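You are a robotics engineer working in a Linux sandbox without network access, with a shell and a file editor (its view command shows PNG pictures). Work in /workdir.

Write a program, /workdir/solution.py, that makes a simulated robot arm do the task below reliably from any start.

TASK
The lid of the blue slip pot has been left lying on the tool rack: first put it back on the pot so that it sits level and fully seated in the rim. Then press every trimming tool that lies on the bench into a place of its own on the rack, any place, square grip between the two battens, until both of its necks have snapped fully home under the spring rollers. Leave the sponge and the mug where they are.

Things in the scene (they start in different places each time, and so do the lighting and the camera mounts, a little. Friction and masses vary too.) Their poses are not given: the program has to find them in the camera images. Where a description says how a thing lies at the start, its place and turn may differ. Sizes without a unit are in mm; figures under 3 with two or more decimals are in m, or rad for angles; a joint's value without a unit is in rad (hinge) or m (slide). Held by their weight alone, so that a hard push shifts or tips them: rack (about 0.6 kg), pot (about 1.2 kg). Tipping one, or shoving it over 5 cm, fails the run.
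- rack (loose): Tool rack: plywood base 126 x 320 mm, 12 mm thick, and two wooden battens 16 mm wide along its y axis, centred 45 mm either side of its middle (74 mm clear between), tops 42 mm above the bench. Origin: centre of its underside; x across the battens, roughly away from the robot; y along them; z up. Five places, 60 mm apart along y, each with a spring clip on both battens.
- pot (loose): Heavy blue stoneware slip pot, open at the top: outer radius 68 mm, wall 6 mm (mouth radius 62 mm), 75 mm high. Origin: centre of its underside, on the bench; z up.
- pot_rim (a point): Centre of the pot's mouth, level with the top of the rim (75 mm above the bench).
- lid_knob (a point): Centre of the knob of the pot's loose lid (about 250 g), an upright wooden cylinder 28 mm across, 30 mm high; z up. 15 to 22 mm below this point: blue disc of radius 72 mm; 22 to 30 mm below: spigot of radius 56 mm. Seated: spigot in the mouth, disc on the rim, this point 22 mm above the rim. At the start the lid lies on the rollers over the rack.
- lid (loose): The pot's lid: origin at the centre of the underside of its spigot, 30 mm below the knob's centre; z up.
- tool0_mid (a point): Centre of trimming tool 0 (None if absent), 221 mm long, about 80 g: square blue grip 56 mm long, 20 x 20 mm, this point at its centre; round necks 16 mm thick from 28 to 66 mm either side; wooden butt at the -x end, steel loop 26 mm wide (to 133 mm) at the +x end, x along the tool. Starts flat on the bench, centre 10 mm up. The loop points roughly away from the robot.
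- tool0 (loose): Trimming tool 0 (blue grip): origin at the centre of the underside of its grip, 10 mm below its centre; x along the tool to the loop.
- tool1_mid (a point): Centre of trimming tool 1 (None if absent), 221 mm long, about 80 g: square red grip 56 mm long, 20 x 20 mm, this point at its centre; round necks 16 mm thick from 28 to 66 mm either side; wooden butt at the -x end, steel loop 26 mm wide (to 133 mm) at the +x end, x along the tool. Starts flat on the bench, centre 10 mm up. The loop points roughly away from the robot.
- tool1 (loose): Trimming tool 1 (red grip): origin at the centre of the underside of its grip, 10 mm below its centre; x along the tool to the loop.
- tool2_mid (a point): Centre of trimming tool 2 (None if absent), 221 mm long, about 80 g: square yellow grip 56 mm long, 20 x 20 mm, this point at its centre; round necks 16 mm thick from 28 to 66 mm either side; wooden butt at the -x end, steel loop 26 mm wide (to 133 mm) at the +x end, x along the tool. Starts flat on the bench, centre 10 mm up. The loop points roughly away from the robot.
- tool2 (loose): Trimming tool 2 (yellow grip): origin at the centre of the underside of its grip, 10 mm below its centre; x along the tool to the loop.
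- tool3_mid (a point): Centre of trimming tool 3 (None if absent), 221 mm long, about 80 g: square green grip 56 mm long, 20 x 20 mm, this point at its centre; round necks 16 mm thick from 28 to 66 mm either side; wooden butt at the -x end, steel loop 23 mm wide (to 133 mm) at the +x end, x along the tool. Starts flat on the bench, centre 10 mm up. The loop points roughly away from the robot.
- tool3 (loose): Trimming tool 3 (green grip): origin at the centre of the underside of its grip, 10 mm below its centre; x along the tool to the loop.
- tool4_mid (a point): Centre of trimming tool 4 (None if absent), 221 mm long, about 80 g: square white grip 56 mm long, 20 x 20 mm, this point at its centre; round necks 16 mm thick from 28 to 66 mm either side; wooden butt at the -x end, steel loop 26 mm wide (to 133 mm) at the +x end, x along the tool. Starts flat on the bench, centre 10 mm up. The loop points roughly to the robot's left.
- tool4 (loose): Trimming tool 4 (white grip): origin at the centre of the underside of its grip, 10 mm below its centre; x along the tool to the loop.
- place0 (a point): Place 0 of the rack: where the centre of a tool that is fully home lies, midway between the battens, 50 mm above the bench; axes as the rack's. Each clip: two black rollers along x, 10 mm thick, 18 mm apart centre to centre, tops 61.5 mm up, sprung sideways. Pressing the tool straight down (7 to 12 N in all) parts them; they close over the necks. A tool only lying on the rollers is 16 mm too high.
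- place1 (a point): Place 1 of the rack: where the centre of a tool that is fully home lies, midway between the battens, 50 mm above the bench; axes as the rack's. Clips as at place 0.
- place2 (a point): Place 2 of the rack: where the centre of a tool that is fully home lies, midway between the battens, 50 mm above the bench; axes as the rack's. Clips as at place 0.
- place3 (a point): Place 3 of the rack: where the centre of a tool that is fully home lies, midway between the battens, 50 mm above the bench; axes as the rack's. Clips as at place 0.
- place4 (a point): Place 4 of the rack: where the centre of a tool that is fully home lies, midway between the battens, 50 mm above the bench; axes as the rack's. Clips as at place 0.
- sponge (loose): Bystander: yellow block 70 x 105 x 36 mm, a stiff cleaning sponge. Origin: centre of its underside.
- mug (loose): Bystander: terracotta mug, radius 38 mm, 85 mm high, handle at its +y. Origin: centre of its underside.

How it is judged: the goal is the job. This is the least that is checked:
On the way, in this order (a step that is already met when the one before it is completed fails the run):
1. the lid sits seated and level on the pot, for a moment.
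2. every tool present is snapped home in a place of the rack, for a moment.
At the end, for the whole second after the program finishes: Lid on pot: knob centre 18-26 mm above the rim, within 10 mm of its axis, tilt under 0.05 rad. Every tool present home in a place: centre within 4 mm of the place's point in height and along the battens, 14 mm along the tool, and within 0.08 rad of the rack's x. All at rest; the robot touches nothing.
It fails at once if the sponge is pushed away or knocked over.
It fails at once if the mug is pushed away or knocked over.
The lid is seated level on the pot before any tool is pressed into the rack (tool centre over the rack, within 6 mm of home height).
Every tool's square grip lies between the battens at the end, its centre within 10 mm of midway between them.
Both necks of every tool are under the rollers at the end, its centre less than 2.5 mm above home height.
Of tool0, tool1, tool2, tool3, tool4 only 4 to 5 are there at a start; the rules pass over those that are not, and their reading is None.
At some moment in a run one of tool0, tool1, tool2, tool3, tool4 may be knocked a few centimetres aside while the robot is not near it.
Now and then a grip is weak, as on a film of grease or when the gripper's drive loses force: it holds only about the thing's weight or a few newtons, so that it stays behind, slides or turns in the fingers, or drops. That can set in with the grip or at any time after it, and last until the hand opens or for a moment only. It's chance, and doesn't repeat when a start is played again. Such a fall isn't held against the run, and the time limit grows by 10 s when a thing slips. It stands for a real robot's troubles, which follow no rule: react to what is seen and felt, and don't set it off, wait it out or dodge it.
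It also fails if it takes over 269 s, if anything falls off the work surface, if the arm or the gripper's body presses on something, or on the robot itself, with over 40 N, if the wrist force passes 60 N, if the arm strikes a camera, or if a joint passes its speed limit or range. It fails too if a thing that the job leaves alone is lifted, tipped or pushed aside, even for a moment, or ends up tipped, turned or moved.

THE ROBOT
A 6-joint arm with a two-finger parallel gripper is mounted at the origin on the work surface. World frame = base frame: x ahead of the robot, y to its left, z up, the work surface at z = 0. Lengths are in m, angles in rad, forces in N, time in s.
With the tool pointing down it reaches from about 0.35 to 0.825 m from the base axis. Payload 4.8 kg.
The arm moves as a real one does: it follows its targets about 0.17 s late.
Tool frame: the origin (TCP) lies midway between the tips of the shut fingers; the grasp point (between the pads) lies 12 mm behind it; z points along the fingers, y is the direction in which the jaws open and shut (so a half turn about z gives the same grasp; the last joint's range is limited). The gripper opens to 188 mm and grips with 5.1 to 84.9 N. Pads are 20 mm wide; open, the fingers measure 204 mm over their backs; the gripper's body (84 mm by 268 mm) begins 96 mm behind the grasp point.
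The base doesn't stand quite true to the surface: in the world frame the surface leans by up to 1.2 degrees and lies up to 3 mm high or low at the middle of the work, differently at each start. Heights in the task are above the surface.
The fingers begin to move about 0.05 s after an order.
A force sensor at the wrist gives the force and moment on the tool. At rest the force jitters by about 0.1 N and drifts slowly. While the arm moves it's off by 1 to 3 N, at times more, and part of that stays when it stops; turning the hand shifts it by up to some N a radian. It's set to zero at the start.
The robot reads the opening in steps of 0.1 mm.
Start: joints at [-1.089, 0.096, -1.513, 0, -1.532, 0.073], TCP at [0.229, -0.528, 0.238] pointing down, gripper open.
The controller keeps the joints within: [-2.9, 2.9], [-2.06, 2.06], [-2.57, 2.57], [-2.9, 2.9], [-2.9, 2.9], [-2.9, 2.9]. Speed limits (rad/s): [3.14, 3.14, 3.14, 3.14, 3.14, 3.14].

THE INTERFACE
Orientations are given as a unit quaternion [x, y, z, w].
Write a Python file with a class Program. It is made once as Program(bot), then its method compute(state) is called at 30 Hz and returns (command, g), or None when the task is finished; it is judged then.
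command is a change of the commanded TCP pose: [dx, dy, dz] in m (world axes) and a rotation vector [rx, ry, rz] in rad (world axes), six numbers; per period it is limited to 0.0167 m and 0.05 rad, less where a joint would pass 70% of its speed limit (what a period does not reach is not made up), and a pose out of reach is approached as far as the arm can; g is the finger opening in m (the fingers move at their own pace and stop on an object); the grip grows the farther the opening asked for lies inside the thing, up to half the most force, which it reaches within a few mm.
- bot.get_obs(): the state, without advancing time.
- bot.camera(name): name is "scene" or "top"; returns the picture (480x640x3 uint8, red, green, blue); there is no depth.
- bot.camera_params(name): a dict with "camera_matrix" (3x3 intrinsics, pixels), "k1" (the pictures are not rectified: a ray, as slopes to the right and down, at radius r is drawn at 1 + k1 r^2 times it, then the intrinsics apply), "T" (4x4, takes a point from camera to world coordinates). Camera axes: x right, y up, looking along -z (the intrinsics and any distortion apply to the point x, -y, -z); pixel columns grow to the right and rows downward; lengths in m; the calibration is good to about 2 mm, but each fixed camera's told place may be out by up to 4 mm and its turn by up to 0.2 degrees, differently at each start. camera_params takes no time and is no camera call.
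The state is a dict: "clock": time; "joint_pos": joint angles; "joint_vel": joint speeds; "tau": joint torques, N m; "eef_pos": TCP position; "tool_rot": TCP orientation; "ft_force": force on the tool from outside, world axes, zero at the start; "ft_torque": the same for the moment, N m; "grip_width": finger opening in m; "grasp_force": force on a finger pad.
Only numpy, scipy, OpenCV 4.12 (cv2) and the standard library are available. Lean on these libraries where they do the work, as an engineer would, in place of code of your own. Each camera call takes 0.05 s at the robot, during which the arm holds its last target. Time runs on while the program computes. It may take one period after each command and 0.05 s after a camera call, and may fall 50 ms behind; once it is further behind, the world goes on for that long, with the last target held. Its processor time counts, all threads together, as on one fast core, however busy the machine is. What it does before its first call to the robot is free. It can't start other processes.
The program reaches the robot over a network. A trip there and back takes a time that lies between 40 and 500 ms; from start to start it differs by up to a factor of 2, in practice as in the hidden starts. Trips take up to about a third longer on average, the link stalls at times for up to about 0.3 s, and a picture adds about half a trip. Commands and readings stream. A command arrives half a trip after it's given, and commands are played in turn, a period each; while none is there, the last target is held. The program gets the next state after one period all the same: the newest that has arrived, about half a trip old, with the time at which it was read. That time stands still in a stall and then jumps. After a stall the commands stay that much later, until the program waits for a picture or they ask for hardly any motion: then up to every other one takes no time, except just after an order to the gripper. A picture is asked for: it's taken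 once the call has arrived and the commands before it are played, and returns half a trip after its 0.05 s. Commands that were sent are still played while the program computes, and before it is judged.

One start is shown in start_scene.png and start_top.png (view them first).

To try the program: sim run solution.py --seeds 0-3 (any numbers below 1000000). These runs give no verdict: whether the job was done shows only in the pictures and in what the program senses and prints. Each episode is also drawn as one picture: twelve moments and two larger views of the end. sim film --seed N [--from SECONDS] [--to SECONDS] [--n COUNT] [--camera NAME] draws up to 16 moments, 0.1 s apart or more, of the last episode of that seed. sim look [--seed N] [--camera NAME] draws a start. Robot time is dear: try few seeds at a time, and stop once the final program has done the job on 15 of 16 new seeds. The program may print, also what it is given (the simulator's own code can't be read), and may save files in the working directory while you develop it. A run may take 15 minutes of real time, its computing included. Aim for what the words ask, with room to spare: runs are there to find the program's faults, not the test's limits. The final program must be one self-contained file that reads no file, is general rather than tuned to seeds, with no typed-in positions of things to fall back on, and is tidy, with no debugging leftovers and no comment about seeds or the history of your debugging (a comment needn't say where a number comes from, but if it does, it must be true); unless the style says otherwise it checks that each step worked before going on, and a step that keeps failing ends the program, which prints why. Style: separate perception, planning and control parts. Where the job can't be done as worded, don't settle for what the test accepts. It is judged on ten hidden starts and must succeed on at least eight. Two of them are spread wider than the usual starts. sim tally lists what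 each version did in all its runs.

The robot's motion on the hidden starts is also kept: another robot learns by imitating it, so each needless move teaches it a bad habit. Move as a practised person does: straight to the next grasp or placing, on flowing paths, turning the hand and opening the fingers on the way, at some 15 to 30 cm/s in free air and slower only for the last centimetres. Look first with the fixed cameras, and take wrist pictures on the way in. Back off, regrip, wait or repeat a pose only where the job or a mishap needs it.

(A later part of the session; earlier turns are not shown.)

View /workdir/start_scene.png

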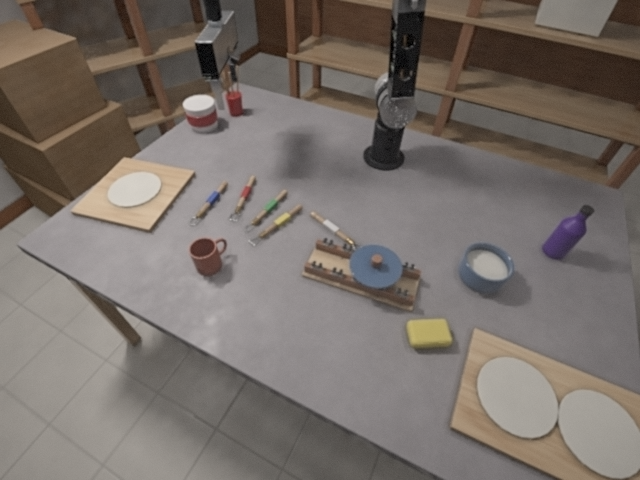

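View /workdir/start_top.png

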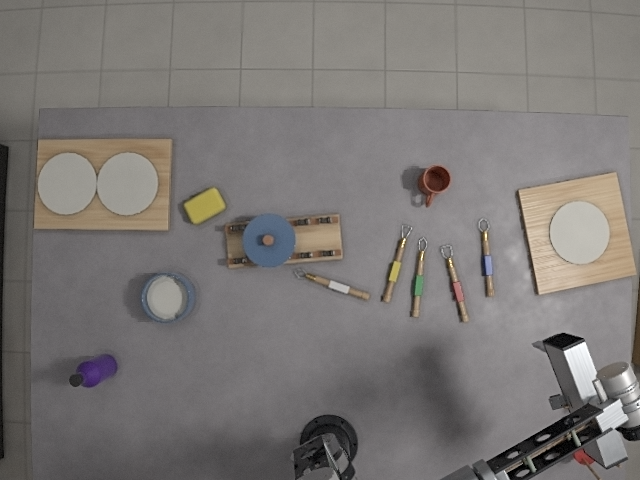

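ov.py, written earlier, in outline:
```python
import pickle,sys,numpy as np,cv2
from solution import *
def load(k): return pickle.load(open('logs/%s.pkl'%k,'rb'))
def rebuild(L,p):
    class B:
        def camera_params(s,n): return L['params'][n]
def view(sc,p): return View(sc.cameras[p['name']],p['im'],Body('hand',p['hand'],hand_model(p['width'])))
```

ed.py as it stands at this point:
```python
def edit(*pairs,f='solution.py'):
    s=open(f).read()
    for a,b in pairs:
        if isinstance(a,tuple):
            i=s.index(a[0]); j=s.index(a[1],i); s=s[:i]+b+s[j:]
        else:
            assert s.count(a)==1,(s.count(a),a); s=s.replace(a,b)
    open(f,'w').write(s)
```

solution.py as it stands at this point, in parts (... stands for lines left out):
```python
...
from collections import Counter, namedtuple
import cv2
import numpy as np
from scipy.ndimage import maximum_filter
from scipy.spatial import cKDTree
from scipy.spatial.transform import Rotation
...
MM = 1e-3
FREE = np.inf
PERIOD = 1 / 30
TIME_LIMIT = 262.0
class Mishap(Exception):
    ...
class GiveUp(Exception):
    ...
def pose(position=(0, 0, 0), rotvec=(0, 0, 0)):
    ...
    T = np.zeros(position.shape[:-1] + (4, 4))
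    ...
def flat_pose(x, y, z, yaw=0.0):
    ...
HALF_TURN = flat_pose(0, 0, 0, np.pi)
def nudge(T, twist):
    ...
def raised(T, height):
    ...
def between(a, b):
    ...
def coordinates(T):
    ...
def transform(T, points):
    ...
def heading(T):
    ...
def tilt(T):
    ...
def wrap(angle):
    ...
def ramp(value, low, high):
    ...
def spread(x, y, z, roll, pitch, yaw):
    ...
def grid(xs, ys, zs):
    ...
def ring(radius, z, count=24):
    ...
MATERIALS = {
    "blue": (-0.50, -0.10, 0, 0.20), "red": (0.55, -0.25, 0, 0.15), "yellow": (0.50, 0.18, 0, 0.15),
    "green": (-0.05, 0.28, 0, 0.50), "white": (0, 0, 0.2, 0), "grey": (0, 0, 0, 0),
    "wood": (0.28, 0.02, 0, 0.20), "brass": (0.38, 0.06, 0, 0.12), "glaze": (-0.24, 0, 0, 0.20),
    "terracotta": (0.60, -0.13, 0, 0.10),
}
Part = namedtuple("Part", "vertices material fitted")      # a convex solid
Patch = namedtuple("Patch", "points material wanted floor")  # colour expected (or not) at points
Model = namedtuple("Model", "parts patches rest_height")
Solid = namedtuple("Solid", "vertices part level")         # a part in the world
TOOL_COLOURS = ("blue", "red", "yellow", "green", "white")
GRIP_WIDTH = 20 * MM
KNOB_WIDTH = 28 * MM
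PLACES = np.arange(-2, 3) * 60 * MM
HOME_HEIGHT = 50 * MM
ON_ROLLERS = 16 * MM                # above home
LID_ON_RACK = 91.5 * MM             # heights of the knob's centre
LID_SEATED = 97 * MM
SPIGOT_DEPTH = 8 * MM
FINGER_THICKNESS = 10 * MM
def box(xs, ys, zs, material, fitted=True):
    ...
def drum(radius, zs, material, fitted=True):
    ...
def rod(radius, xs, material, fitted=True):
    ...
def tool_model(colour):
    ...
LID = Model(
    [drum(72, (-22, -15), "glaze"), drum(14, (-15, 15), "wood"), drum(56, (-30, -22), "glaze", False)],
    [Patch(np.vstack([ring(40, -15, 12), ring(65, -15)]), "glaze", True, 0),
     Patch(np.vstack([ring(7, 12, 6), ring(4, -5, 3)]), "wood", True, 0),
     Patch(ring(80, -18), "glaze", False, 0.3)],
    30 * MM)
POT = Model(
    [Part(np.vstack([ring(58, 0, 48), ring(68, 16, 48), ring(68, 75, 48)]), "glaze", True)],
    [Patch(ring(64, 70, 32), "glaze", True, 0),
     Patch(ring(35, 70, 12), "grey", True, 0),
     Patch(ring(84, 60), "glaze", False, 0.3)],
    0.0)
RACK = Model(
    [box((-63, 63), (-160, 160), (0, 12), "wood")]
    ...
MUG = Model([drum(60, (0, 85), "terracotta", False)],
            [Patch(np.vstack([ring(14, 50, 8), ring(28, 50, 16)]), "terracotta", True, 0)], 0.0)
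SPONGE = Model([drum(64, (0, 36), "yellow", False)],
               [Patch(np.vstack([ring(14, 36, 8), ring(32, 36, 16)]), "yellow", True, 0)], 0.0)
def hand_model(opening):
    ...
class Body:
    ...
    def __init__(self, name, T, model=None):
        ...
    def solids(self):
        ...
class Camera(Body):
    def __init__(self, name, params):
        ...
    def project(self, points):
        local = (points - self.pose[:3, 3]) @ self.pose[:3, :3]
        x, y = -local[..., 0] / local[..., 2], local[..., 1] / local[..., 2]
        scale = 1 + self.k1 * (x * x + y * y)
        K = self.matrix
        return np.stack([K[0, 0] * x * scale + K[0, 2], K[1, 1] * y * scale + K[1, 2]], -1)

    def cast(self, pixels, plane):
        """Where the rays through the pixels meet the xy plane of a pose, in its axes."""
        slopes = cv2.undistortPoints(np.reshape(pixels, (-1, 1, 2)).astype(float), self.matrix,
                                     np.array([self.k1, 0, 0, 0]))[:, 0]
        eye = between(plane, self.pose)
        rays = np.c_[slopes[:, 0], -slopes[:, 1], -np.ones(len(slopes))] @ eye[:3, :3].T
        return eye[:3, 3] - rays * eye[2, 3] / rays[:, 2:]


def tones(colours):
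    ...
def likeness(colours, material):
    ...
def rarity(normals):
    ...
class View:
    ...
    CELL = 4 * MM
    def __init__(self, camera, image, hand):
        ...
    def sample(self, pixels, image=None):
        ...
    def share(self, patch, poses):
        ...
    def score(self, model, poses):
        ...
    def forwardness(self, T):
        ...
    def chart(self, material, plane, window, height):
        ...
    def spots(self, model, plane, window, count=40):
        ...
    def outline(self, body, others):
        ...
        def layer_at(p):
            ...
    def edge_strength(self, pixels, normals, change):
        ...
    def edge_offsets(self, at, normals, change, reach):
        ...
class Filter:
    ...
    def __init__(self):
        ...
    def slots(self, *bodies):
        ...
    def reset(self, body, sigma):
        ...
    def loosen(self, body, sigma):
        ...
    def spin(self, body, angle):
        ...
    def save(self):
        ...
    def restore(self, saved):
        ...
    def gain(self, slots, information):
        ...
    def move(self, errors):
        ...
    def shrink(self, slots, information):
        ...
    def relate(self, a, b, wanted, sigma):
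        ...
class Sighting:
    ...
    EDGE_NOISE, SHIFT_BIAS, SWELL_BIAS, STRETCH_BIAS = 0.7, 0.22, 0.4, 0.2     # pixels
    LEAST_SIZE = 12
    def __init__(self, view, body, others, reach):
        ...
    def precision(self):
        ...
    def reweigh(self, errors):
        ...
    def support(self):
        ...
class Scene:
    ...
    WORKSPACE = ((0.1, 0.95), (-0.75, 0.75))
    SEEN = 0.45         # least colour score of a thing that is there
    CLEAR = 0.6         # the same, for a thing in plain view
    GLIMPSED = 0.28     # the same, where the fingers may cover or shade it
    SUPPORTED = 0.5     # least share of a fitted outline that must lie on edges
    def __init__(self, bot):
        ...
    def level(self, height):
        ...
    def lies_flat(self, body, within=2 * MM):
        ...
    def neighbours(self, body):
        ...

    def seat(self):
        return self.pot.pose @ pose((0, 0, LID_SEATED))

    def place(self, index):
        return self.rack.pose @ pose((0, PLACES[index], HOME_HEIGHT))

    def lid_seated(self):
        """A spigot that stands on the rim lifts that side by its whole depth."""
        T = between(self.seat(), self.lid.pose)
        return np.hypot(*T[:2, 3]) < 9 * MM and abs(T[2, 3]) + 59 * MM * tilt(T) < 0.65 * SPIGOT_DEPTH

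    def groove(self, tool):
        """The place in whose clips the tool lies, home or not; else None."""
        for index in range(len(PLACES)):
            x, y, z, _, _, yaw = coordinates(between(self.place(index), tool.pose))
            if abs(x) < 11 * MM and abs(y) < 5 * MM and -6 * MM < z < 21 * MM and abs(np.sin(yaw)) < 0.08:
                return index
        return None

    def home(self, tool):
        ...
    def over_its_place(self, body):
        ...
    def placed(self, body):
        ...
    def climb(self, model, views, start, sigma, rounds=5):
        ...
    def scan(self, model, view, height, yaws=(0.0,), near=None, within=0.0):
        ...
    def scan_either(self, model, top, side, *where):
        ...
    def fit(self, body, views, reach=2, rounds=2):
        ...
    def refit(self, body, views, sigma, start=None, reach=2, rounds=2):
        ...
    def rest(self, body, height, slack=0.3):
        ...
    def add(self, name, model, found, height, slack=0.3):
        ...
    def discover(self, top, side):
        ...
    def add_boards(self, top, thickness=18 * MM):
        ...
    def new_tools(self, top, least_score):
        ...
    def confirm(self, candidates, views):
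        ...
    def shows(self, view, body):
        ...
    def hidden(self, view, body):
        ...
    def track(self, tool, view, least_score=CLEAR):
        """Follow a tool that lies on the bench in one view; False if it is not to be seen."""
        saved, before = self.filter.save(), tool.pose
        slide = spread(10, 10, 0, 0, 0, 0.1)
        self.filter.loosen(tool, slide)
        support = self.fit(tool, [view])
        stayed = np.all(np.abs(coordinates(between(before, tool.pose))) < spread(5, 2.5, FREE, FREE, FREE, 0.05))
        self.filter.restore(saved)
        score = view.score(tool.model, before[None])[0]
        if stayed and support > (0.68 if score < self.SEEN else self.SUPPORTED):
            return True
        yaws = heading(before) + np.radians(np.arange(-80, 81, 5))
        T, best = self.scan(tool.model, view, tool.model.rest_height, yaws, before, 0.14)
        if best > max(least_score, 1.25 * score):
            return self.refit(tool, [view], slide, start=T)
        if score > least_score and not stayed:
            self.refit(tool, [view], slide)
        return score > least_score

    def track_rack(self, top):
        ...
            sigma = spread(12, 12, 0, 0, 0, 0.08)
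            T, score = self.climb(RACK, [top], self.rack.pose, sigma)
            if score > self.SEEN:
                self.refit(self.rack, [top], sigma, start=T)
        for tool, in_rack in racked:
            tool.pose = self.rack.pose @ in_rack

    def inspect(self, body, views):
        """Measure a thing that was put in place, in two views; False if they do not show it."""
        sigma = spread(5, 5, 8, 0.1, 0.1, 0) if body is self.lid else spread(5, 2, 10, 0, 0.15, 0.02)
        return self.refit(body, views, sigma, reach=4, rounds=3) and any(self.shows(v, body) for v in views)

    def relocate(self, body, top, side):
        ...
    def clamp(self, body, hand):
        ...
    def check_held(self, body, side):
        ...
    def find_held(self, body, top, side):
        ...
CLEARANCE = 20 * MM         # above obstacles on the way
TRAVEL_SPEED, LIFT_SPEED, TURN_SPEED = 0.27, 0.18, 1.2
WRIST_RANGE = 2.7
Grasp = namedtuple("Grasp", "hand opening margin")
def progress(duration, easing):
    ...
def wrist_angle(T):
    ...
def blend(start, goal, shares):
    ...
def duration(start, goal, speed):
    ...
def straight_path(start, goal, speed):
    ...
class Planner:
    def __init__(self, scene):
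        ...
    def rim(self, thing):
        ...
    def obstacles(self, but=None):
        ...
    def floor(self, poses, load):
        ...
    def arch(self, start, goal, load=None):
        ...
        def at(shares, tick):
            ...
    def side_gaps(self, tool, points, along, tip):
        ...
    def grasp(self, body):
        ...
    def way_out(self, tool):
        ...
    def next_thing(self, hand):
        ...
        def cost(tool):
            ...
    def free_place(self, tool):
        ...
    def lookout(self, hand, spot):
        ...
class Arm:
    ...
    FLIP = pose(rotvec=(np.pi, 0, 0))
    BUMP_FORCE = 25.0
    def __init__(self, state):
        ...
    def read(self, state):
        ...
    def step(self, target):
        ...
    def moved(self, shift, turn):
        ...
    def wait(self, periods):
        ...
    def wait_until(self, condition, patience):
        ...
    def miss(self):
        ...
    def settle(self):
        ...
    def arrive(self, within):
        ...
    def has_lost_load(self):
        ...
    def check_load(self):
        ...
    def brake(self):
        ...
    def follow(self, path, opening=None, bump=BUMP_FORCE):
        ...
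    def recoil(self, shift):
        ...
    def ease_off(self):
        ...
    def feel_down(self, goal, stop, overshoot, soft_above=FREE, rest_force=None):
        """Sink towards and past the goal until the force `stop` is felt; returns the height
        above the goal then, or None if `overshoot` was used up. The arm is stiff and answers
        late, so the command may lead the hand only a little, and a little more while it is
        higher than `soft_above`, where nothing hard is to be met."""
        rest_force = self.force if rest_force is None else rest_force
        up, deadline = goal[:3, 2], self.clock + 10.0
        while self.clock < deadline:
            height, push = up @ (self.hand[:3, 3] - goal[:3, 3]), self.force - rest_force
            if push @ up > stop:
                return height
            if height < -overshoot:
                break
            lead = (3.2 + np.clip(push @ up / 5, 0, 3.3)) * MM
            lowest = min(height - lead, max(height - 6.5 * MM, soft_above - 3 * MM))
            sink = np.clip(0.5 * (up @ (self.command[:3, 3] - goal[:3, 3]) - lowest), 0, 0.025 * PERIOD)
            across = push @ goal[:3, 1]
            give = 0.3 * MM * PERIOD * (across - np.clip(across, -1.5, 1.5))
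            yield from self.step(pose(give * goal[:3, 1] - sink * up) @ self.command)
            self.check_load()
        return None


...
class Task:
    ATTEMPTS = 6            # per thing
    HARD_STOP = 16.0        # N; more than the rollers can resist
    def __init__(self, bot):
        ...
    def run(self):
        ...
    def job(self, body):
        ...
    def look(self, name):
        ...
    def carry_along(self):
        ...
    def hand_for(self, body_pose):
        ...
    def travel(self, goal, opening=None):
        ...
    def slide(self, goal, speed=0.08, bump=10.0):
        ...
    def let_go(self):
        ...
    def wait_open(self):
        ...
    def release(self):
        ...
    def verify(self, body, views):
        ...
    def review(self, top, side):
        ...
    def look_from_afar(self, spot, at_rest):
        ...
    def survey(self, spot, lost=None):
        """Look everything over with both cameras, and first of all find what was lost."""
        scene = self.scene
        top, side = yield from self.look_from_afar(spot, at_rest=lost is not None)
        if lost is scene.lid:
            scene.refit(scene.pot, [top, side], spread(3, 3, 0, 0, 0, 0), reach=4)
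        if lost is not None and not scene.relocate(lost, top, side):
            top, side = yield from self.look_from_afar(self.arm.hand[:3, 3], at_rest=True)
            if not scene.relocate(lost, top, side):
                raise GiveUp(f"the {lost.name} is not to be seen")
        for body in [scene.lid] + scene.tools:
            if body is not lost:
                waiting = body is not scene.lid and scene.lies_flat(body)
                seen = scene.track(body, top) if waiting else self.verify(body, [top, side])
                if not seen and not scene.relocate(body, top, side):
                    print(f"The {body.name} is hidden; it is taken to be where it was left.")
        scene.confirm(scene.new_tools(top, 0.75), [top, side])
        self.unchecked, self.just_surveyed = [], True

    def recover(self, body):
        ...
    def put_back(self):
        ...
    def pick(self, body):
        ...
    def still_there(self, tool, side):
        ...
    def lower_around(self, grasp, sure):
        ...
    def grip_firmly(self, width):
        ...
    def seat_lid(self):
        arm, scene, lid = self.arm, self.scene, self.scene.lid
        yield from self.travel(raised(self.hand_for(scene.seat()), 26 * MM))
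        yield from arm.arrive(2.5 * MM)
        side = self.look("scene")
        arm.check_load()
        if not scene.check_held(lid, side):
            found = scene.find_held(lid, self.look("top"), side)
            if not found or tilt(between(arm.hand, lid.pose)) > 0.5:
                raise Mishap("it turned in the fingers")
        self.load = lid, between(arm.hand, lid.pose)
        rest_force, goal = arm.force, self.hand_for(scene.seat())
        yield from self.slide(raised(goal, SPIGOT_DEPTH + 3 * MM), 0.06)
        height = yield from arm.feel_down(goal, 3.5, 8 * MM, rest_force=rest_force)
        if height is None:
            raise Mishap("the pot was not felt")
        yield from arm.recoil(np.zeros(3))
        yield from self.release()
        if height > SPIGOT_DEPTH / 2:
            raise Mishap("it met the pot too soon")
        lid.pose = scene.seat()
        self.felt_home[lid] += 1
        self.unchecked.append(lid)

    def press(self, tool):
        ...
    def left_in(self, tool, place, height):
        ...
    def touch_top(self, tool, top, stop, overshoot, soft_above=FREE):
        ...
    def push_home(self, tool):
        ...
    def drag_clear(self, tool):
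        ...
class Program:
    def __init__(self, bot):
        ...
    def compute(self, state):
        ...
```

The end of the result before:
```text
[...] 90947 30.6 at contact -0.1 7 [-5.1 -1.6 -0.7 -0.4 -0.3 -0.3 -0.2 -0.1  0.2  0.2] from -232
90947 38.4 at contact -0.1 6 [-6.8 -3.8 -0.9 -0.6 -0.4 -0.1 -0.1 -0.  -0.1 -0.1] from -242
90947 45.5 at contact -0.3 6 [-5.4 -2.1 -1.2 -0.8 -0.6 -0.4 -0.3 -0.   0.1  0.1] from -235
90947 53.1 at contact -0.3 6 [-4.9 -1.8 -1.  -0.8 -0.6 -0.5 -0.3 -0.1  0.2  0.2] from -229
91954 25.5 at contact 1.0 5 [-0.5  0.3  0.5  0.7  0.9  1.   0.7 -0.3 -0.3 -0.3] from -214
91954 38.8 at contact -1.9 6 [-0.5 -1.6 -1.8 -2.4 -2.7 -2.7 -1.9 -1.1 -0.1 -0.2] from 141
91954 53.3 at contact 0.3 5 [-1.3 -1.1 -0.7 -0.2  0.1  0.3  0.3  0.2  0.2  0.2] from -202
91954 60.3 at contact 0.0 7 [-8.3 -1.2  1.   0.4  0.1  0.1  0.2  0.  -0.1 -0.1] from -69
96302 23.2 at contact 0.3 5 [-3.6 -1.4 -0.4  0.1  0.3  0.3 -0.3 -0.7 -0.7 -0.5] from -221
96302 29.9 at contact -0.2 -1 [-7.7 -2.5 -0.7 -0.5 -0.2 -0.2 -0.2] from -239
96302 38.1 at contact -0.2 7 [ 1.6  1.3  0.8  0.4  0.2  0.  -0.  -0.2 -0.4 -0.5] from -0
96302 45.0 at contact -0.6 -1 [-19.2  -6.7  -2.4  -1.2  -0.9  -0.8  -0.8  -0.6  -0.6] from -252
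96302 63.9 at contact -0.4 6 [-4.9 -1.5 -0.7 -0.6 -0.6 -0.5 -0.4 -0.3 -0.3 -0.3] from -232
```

```bash
cd /workdir && cat t8.py t10.py; cat > t13.py <<'EOF'
from ov import *
import solution as S, glob
np.set_printoptions(precision=1,suppress=True,linewidth=200)
Ls=[load(f[5:10]) for f in sorted(glob.glob('logs/[0-9]*.pkl'))]
ims=[]
for L in Ls[:6]:
    p=L['pics'][-1]; sc=rebuild(L,p); ims.append(crop(sc,p,sc.pot.pose[:3,3]+[0,0,.04],z=6,h=45,w=45,over=False))
cv2.imwrite('pics/d.png',np.vstack([np.hstack(ims[:3]),np.hstack(ims[3:])])[...,::-1])
for prof in [[(58,0),(68,16)],[(56,0),(67,16)],[(54,0),(66,16)],[(58,0),(66,16)],[(60,0),(66,8)],[(54,0),(68,25)],[(56,0),(64,16)]]:
    M=POT._replace(parts=[Part(np.vstack([ring(r,z,48) for r,z in prof+[(68,75)]]),'glaze',True)])
    R=[]
    for L in Ls:
        p=L['pics'][-1]; sc=rebuild(L,p); sc.pot.model=M
        q=[x for x in L['pics'] if x['name']=='top'][-1]
        b=sc.pot.pose; sc.filter.loosen(sc.pot,spread(3,3,0,0,0,0)); s=sc.fit(sc.pot,[view(sc,q),view(sc,p)],4)
        R.append(np.r_[(sc.pot.pose-b)[:2,3]*1e3,s*10])
    R=np.array(R); print(prof,R.mean(0),R.std(0),np.abs(R).max(0))
EOF
python3 t13.py
```

View /workdir/pics/d.png

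```text
from ov import *
np.set_printoptions(precision=1,suppress=True,linewidth=220)
for k in sys.argv[1:]:
  L=load(k)
  for p in L['pics'][3:-2]:
    if p['name']!='scene': continue
    sc=rebuild(L,p); v=view(sc,p); t=min(sc.tools,key=lambda t:np.linalg.norm(t.pose[:2,3]-p['hand'][:2,3]))
    if not sc.lies_flat(t) or p['hand'][2,3]>.06: continue
    T=t.pose; s=sc.filter.save(); sc.filter.loosen(t,spread(10,10,0,0,0,.1)); sup=sc.fit(t,[v]); r=coordinates(between(T,t.pose))[[0,1,5]]*1e3; sc.filter.restore(s)
    out=[]
    for d in((0,0,0),(.022,0,0),(0,.006,0),(-.03,.005,.1),(.01,.035,.2),(-.01,-.04,-.3)):
        t.pose=T@flat_pose(d[0],d[1],0,d[2]); ok=sc.track(t,v); out.append('%d%s'%(ok,coordinates(between(T,t.pose))[[0,1]]*1e3)); sc.filter.restore(s)
    print(t.name[:5],'%.2f'%sup,r,len(v.outline(t,sc.neighbours(t))[0]),'%.2f'%v.score(t.model,T[None])[0],*out)
from t3 import *
ims=[]
for d in D:
    sc,v=start(d); im=d['top'][0].copy(); P=Planner(sc)
    for u in v[0].camera.project(P.obstacles()): cv2.circle(im,tuple(np.rint(u).astype(int)),0,(0,255,0),-1)
    ims.append(im[100:400]); print([t.name[0] for t in sc.tools],[round(P.grasp(t).margin*1e3,1) for t in sc.tools])
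sv('d',np.vstack([np.hstack(ims[i:i+3]) for i in range(0,12,3)]))
[(58, 0), (68, 16)] [-0.9  0.8  6.2] [1.5 1.1 1.4] [4.2 2.6 8.3]
[(56, 0), (67, 16)] [-0.3  0.6  6.2] [1.5 1.2 1.5] [3.2 2.5 8.2]
[(54, 0), (66, 16)] [0.7 0.4 6.3] [1.6 1.2 1.4] [3.3 2.3 8.3]
[(58, 0), (66, 16)] [-0.6  0.6  6.5] [1.7 1.3 1.4] [4.4 2.9 8.9]
[(60, 0), (66, 8)] [-2.1  0.8  6.5] [1.5 1.3 1.3] [4.8 2.7 8.4]
[(54, 0), (68, 25)] [1.1 0.7 5.9] [1.8 1.4 1.6] [4.4 2.8 8. ]
[(56, 0), (64, 16)] [0.8 0.2 6.6] [1.7 1.6 1.3] [3.7 2.6 9. ]
```

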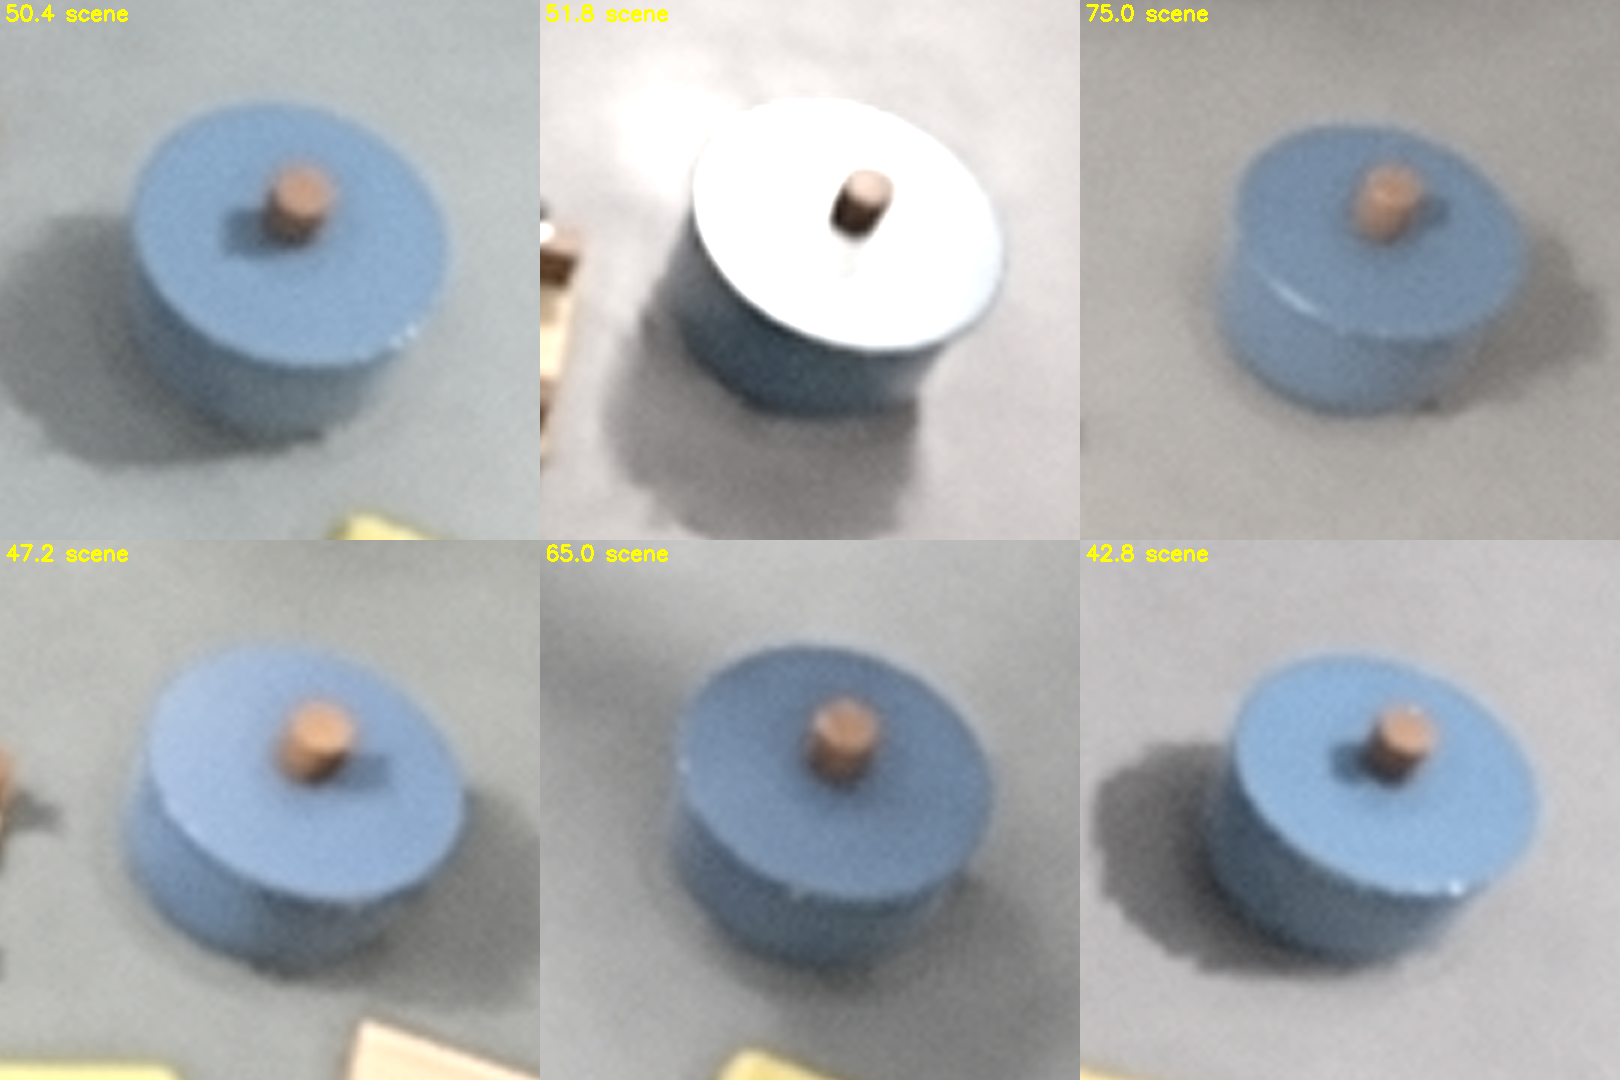

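```bash
cd /workdir && cat > e10.py <<'EOF'
from ed import edit
edit(
(("    def lid_seated(self):","    def groove("),
'''    def lid_seated(self):
        """A spigot that stands on the rim lifts that side by its whole depth. Heights are harder
        to measure than centring, and a well centred spigot can only be in the mouth."""
        T = between(self.seat(), self.lid.pose)
        off_centre = np.hypot(*transform(T, grid(0, 0, -26))[0, :2])
        lift = abs(T[2, 3]) + 59 * MM * tilt(T)
        return off_centre < 9 * MM and lift < SPIGOT_DEPTH * (1.5 if off_centre < 4 * MM else 0.65)

'''),
("""        if best > max(least_score, 1.25 * score):
            return self.refit(tool, [view], slide, start=T)
        if score > least_score and not stayed:
            self.refit(tool, [view], slide)
        return score > least_score
""","""        if best > max(least_score, 1.25 * score) and self.refit(tool, [view], slide, start=T):
            return True
        if stayed and support > self.SUPPORTED:
            return True
        if score <= least_score or best > 1.25 * score:
            return False
        if not stayed:
            self.refit(tool, [view], slide)
        return True
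"""),
("""    def inspect(self, body, views):""",
'''    def track_pot(self, views):
        """Little of the pot shows under its lid, so only a clear shift is believed."""
        saved, before = self.filter.save(), self.pot.pose
        self.refit(self.pot, views, spread(3, 3, 0, 0, 0, 0), reach=4)
        if np.linalg.norm(self.pot.pose[:2, 3] - before[:2, 3]) < 5.5 * MM:
            self.filter.restore(saved)

    def inspect(self, body, views):'''),
("            scene.refit(scene.pot, [top, side], spread(3, 3, 0, 0, 0, 0), reach=4)\n","            scene.track_pot([top, side])\n"),
("if height > SPIGOT_DEPTH / 2:","if height > 0.75 * SPIGOT_DEPTH:"),
("""        late, so the command may lead the hand only a little, and a little more while it is
        higher than `soft_above`, where nothing hard is to be met.\"\"\"""",
"""        late, so the command may lead the hand only a little. Higher than `soft_above` there
        are only springs to be met: there it leads a little more and may push harder.\"\"\""""),
("            if push @ up > stop:\n","            if push @ up > stop * (1 + 0.5 * np.clip((height - soft_above) / (3 * MM) - 1, 0, 1)):\n"),
(("    def cast(self","\ndef tones"),""),
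)
EOF
grep -n "\.cast(" *.py | head; python3 e10.py; sed -n 196,216p solution.py; sed -i 's/ok=sc.track(t,v);/ok=sc.track(t,v,sc.GLIMPSED);/' t8.py; python3 t8.py 27035 68528 21594 96302 91954 | cut -c1-200
python3 - <<'EOF'
from ov import *
import glob
np.set_printoptions(precision=1,suppress=True,linewidth=200)
for f in sorted(glob.glob('logs/[0-9]*.pkl')):
    L=load(f[5:10]); P=L['pics']
    ts=[float(e.split()[0]) for e in L['ev'] if 'relocate lid' in e]
    for t in ts:
        i=min(range(len(P)),key=lambda i:abs(P[i]['t']-t)); 
        sc=rebuild(L,P[i-1]); top,side=view(sc,P[i-1]),view(sc,P[i]); sc.track_pot([top,side]); r=sc.relocate(sc.lid,top,side)
        T=between(sc.seat(),sc.lid.pose); print(f,t,r,transform(T,grid(0,0,-26))[0,:2]*1e3,'z %.1f tilt %.3f'%(T[2,3]*1e3,tilt(T)),sc.lid_seated())
EOF
```

```text

class Body:
    """Anything with a pose: a thing, the bench, a camera or the hand."""

    def __init__(self, name, T, model=None):
        self.name, self.pose, self.model = name, T, model

    def solids(self):
        return [Solid(transform(self.pose, part.vertices), part, self.pose[2, 3] + part.vertices[:, 2].mean())
                for part in self.model.parts]


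# ================================================================ perception

class Camera(Body):
    def __init__(self, name, params):
        super().__init__(name, np.array(params["T"], float))
        self.matrix, self.k1 = np.array(params["camera_matrix"], float), params["k1"]

    def project(self, points):
        local = (points - self.pose[:3, 3]) @ self.pose[:3, :3]
white 0.63 [ 0.6 -2.  13.7] 49 0.32 1[0. 0.] 0[22.  0.] 0[0. 6.] 0[-30.   5.] 0[10. 35.] 0[-10. -40.]
yello 0.72 [1.2 1.  5.5] 59 0.54 1[-0.  0.] 1[1.  1.3] 1[0.8 1.7] 1[1.8 1.3] 1[2.  1.5] 1[1.  1.3]
yello 0.63 [ -1.6   1.6 -12.7] 60 0.52 1[0. 0.] 1[-3.6  1.5] 1[-2.8  1.4] 1[-2.9  1.4] 1[-2.4  1.6] 1[-2.5  1.5]
white 0.64 [ 0.3 -1.8 20.4] 60 0.35 1[0. 0.] 0[22.  0.] 0[-0.  6.] 0[-30.   5.] 0[10. 35.] 0[-10. -40.]
blue  0.79 [  1.2   1.4 -18.8] 54 0.36 1[0. 0.] 1[1.7 1.5] 1[1.2 1.4] 1[1.8 1.5] 1[1.3 1.4] 1[1.3 1.5]
red t 0.80 [-1.2 -0.3  3.5] 64 0.51 1[0. 0.] 1[-1.6 -0.1] 1[-1.4 -0.3] 1[-1.1 -0. ] 1[-1.6 -0.1] 1[-0.9 -0.3]
green 0.58 [ 0.6 -0.4 -1.9] 66 0.55 1[0. 0.] 1[ 1.6 -0.2] 1[-2.7 -0.3] 1[ 1.3 -0.2] 1[ 1.5 -0.4] 1[ 0.  -0.2]
white 0.66 [ 0.3 -0.7 37. ] 61 0.39 1[-0.  0.] 1[ 2.2 11.7] 1[ 2.6 12.9] 1[ 2.1 11.7] 1[ 2.7 13.3] 1[ 2.5 13.3]
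red t 0.91 [ 1.4 -0.1 15.2] 52 0.58 1[ 0. -0.] 1[ 0.5 -0.5] 1[ 0.5 -0.5] 1[ 0.4 -0.4] 1[ 0.5 -0.4] 1[ 0.4 -0.4]
green 0.84 [  1.5   0.4 -11. ] 63 0.48 1[0. 0.] 1[2.1 0.7] 1[1.9 0.5] 1[2.1 0.6] 1[2.  0.7] 1[2.1 0.7]
yello 0.94 [-1.8 -0.4 -1.6] 65 0.73 1[ 0. -0.] 1[-1.9 -0.2] 1[-1.9 -0.2] 1[-1.6 -0.2] 1[-1.9 -0.2] 1[-1.9 -0.1]
white 0.90 [-1.7 -0.   0.7] 57 0.40 1[ 0. -0.] 1[ 0.9 -0.1] 1[-2.   0.1] 1[-2.6  0.8] 1[-2.  -0.2] 0[-10. -40.]
green 0.00 [ 0. -0. -0.] 6 0.12 0[ 0. -0.] 0[22. -0.] 0[0. 6.] 0[-30.   5.] 0[10. 35.] 0[-10. -40.]
yello 0.80 [-1.8 -0.6  4.5] 82 0.71 1[0. 0.] 1[-1.6 -0.6] 1[-1.6 -0.6] 1[-1.7 -0.5] 1[-1.7 -0.5] 1[-1.9 -0.6]
blue  0.70 [0.9 0.1 0.7] 74 0.58 1[-0.  0.] 1[1.  0.1] 1[0.9 0.1] 1[0.9 0.2] 1[1.2 0.2] 1[1.2 0.3]
yello 0.96 [4.  0.7 0.3] 59 0.84 1[-0. -0.] 1[3.8 0.8] 1[4.4 0.9] 1[3.9 0.9] 1[3.7 0.8] 1[3.8 0.8]
green 0.83 [-0.4  0.7 -3.8] 60 0.52 1[-0. -0.] 1[-0.5  0.9] 1[-0.2  0.8] 1[-0.6  0.7] 1[-0.2  0.7] 1[-0.7  0.9]
red t 0.86 [1.  0.3 0.9] 61 0.58 1[-0.  0.] 1[-0.7  0.3] 1[-0.1  0.3] 1[-1.1  0.3] 1[-1.   0.3] 1[-0.8  0.3]
blue  0.86 [-0.7 -0.4  5.3] 75 0.67 1[0. 0.] 1[-0.8 -0.4] 1[-0.5 -0.1] 1[-0.5 -0.2] 1[-0.5 -0.3] 1[-0.8 -0.2]
white 0.84 [ 0.1 -0.9 35.9] 63 0.39 1[0. 0.] 0[22.  0.] 0[0. 6.] 0[-30.   5.] 0[10. 35.] 0[-10. -40.]
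red t 0.87 [-0.1 -0.2  5.9] 69 0.60 1[0. 0.] 1[-0.  -0.1] 1[-0.6  0. ] 1[-0.1 -0.1] 1[-0.3  0. ] 1[-0.1 -0.1]
white 0.75 [ 0.2 -0.7 38.4] 62 0.42 1[ 0. -0.] 0[22. -0.] 0[0. 6.] 0[-30.   5.] 0[10. 35.] 0[-10. -40.]
white 0.88 [-0.2 -0.6 30.3] 62 0.40 1[-0.  0.] 0[22.  0.] 0[0. 6.] 0[-30.   5.] 0[10. 35.] 0[-10. -40.]
blue  0.82 [ 0.3 -0.3  4.9] 83 0.65 1[0. 0.] 1[ 0.  -0.3] 1[ 0.3 -0.2] 1[-0.  -0.3] 1[ 0.1 -0.2] 1[ 0.3 -0.2]
blue  0.90 [ 0.3 -0.4  8.1] 85 0.62 1[0. 0.] 1[-0.  -0.3] 1[ 0.  -0.2] 1[ 0.2 -0.2] 1[ 0.2 -0.2] 1[ 0.3 -0.3]
green 0.70 [ 1.5 -0.7  8.3] 51 0.37 1[0. 0.] 1[ 1.3 -0.1] 1[ 1.3 -0.4] 1[ 1.3 -0.5] 1[ 1.4 -0. ] 1[1.3 0.1]
logs/06117.pkl 8.68 True [  10.8 -132.3] z -46.6 tilt 0.461 False
logs/20728.pkl 12.48 True [1.2 0.6] z 5.0 tilt 0.038 True
logs/20728.pkl 20.38 True [-0.8 -0.4] z 4.8 tilt 0.046 True
logs/20728.pkl 28.16 True [ 0.2 -0. ] z 5.1 tilt 0.043 True
logs/20728.pkl 35.94 True [-0.6 -0.6] z 5.1 tilt 0.046 True
logs/20728.pkl 44.0 True [-0.7 -0.9] z 4.7 tilt 0.049 True
logs/20728.pkl 51.75 True [-0.7  0.2] z 5.4 tilt 0.040 True
logs/21021.pkl 10.42 True [ 18.3 -15.4] z 6.7 tilt 0.129 False
logs/21021.pkl 18.33 True [ 7.7 13. ] z 3.5 tilt 0.107 False
logs/51515.pkl 11.19 True [ 20.3 -43.5] z 8.4 tilt 0.028 False
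logs/51515.pkl 19.26 True [2.1 9.7] z 4.4 tilt 0.093 False
logs/53349.pkl 11.33 True [ 7.7 -5.2] z 5.0 tilt 0.048 False
logs/53349.pkl 19.17 True [9.4 3.8] z 6.4 tilt 0.075 False
logs/56614.pkl 10.55 True [123.6 -85. ] z -66.9 tilt 0.001 False
logs/56614.pkl 18.52 True [3.2 9.1] z 7.5 tilt 0.088 False
logs/68528.pkl 12.97 True [-0.3 -1.5] z 2.5 tilt 0.033 True
logs/96302.pkl 9.83 True [  47.6 -159.5] z -66.9 tilt 0.000 False
```

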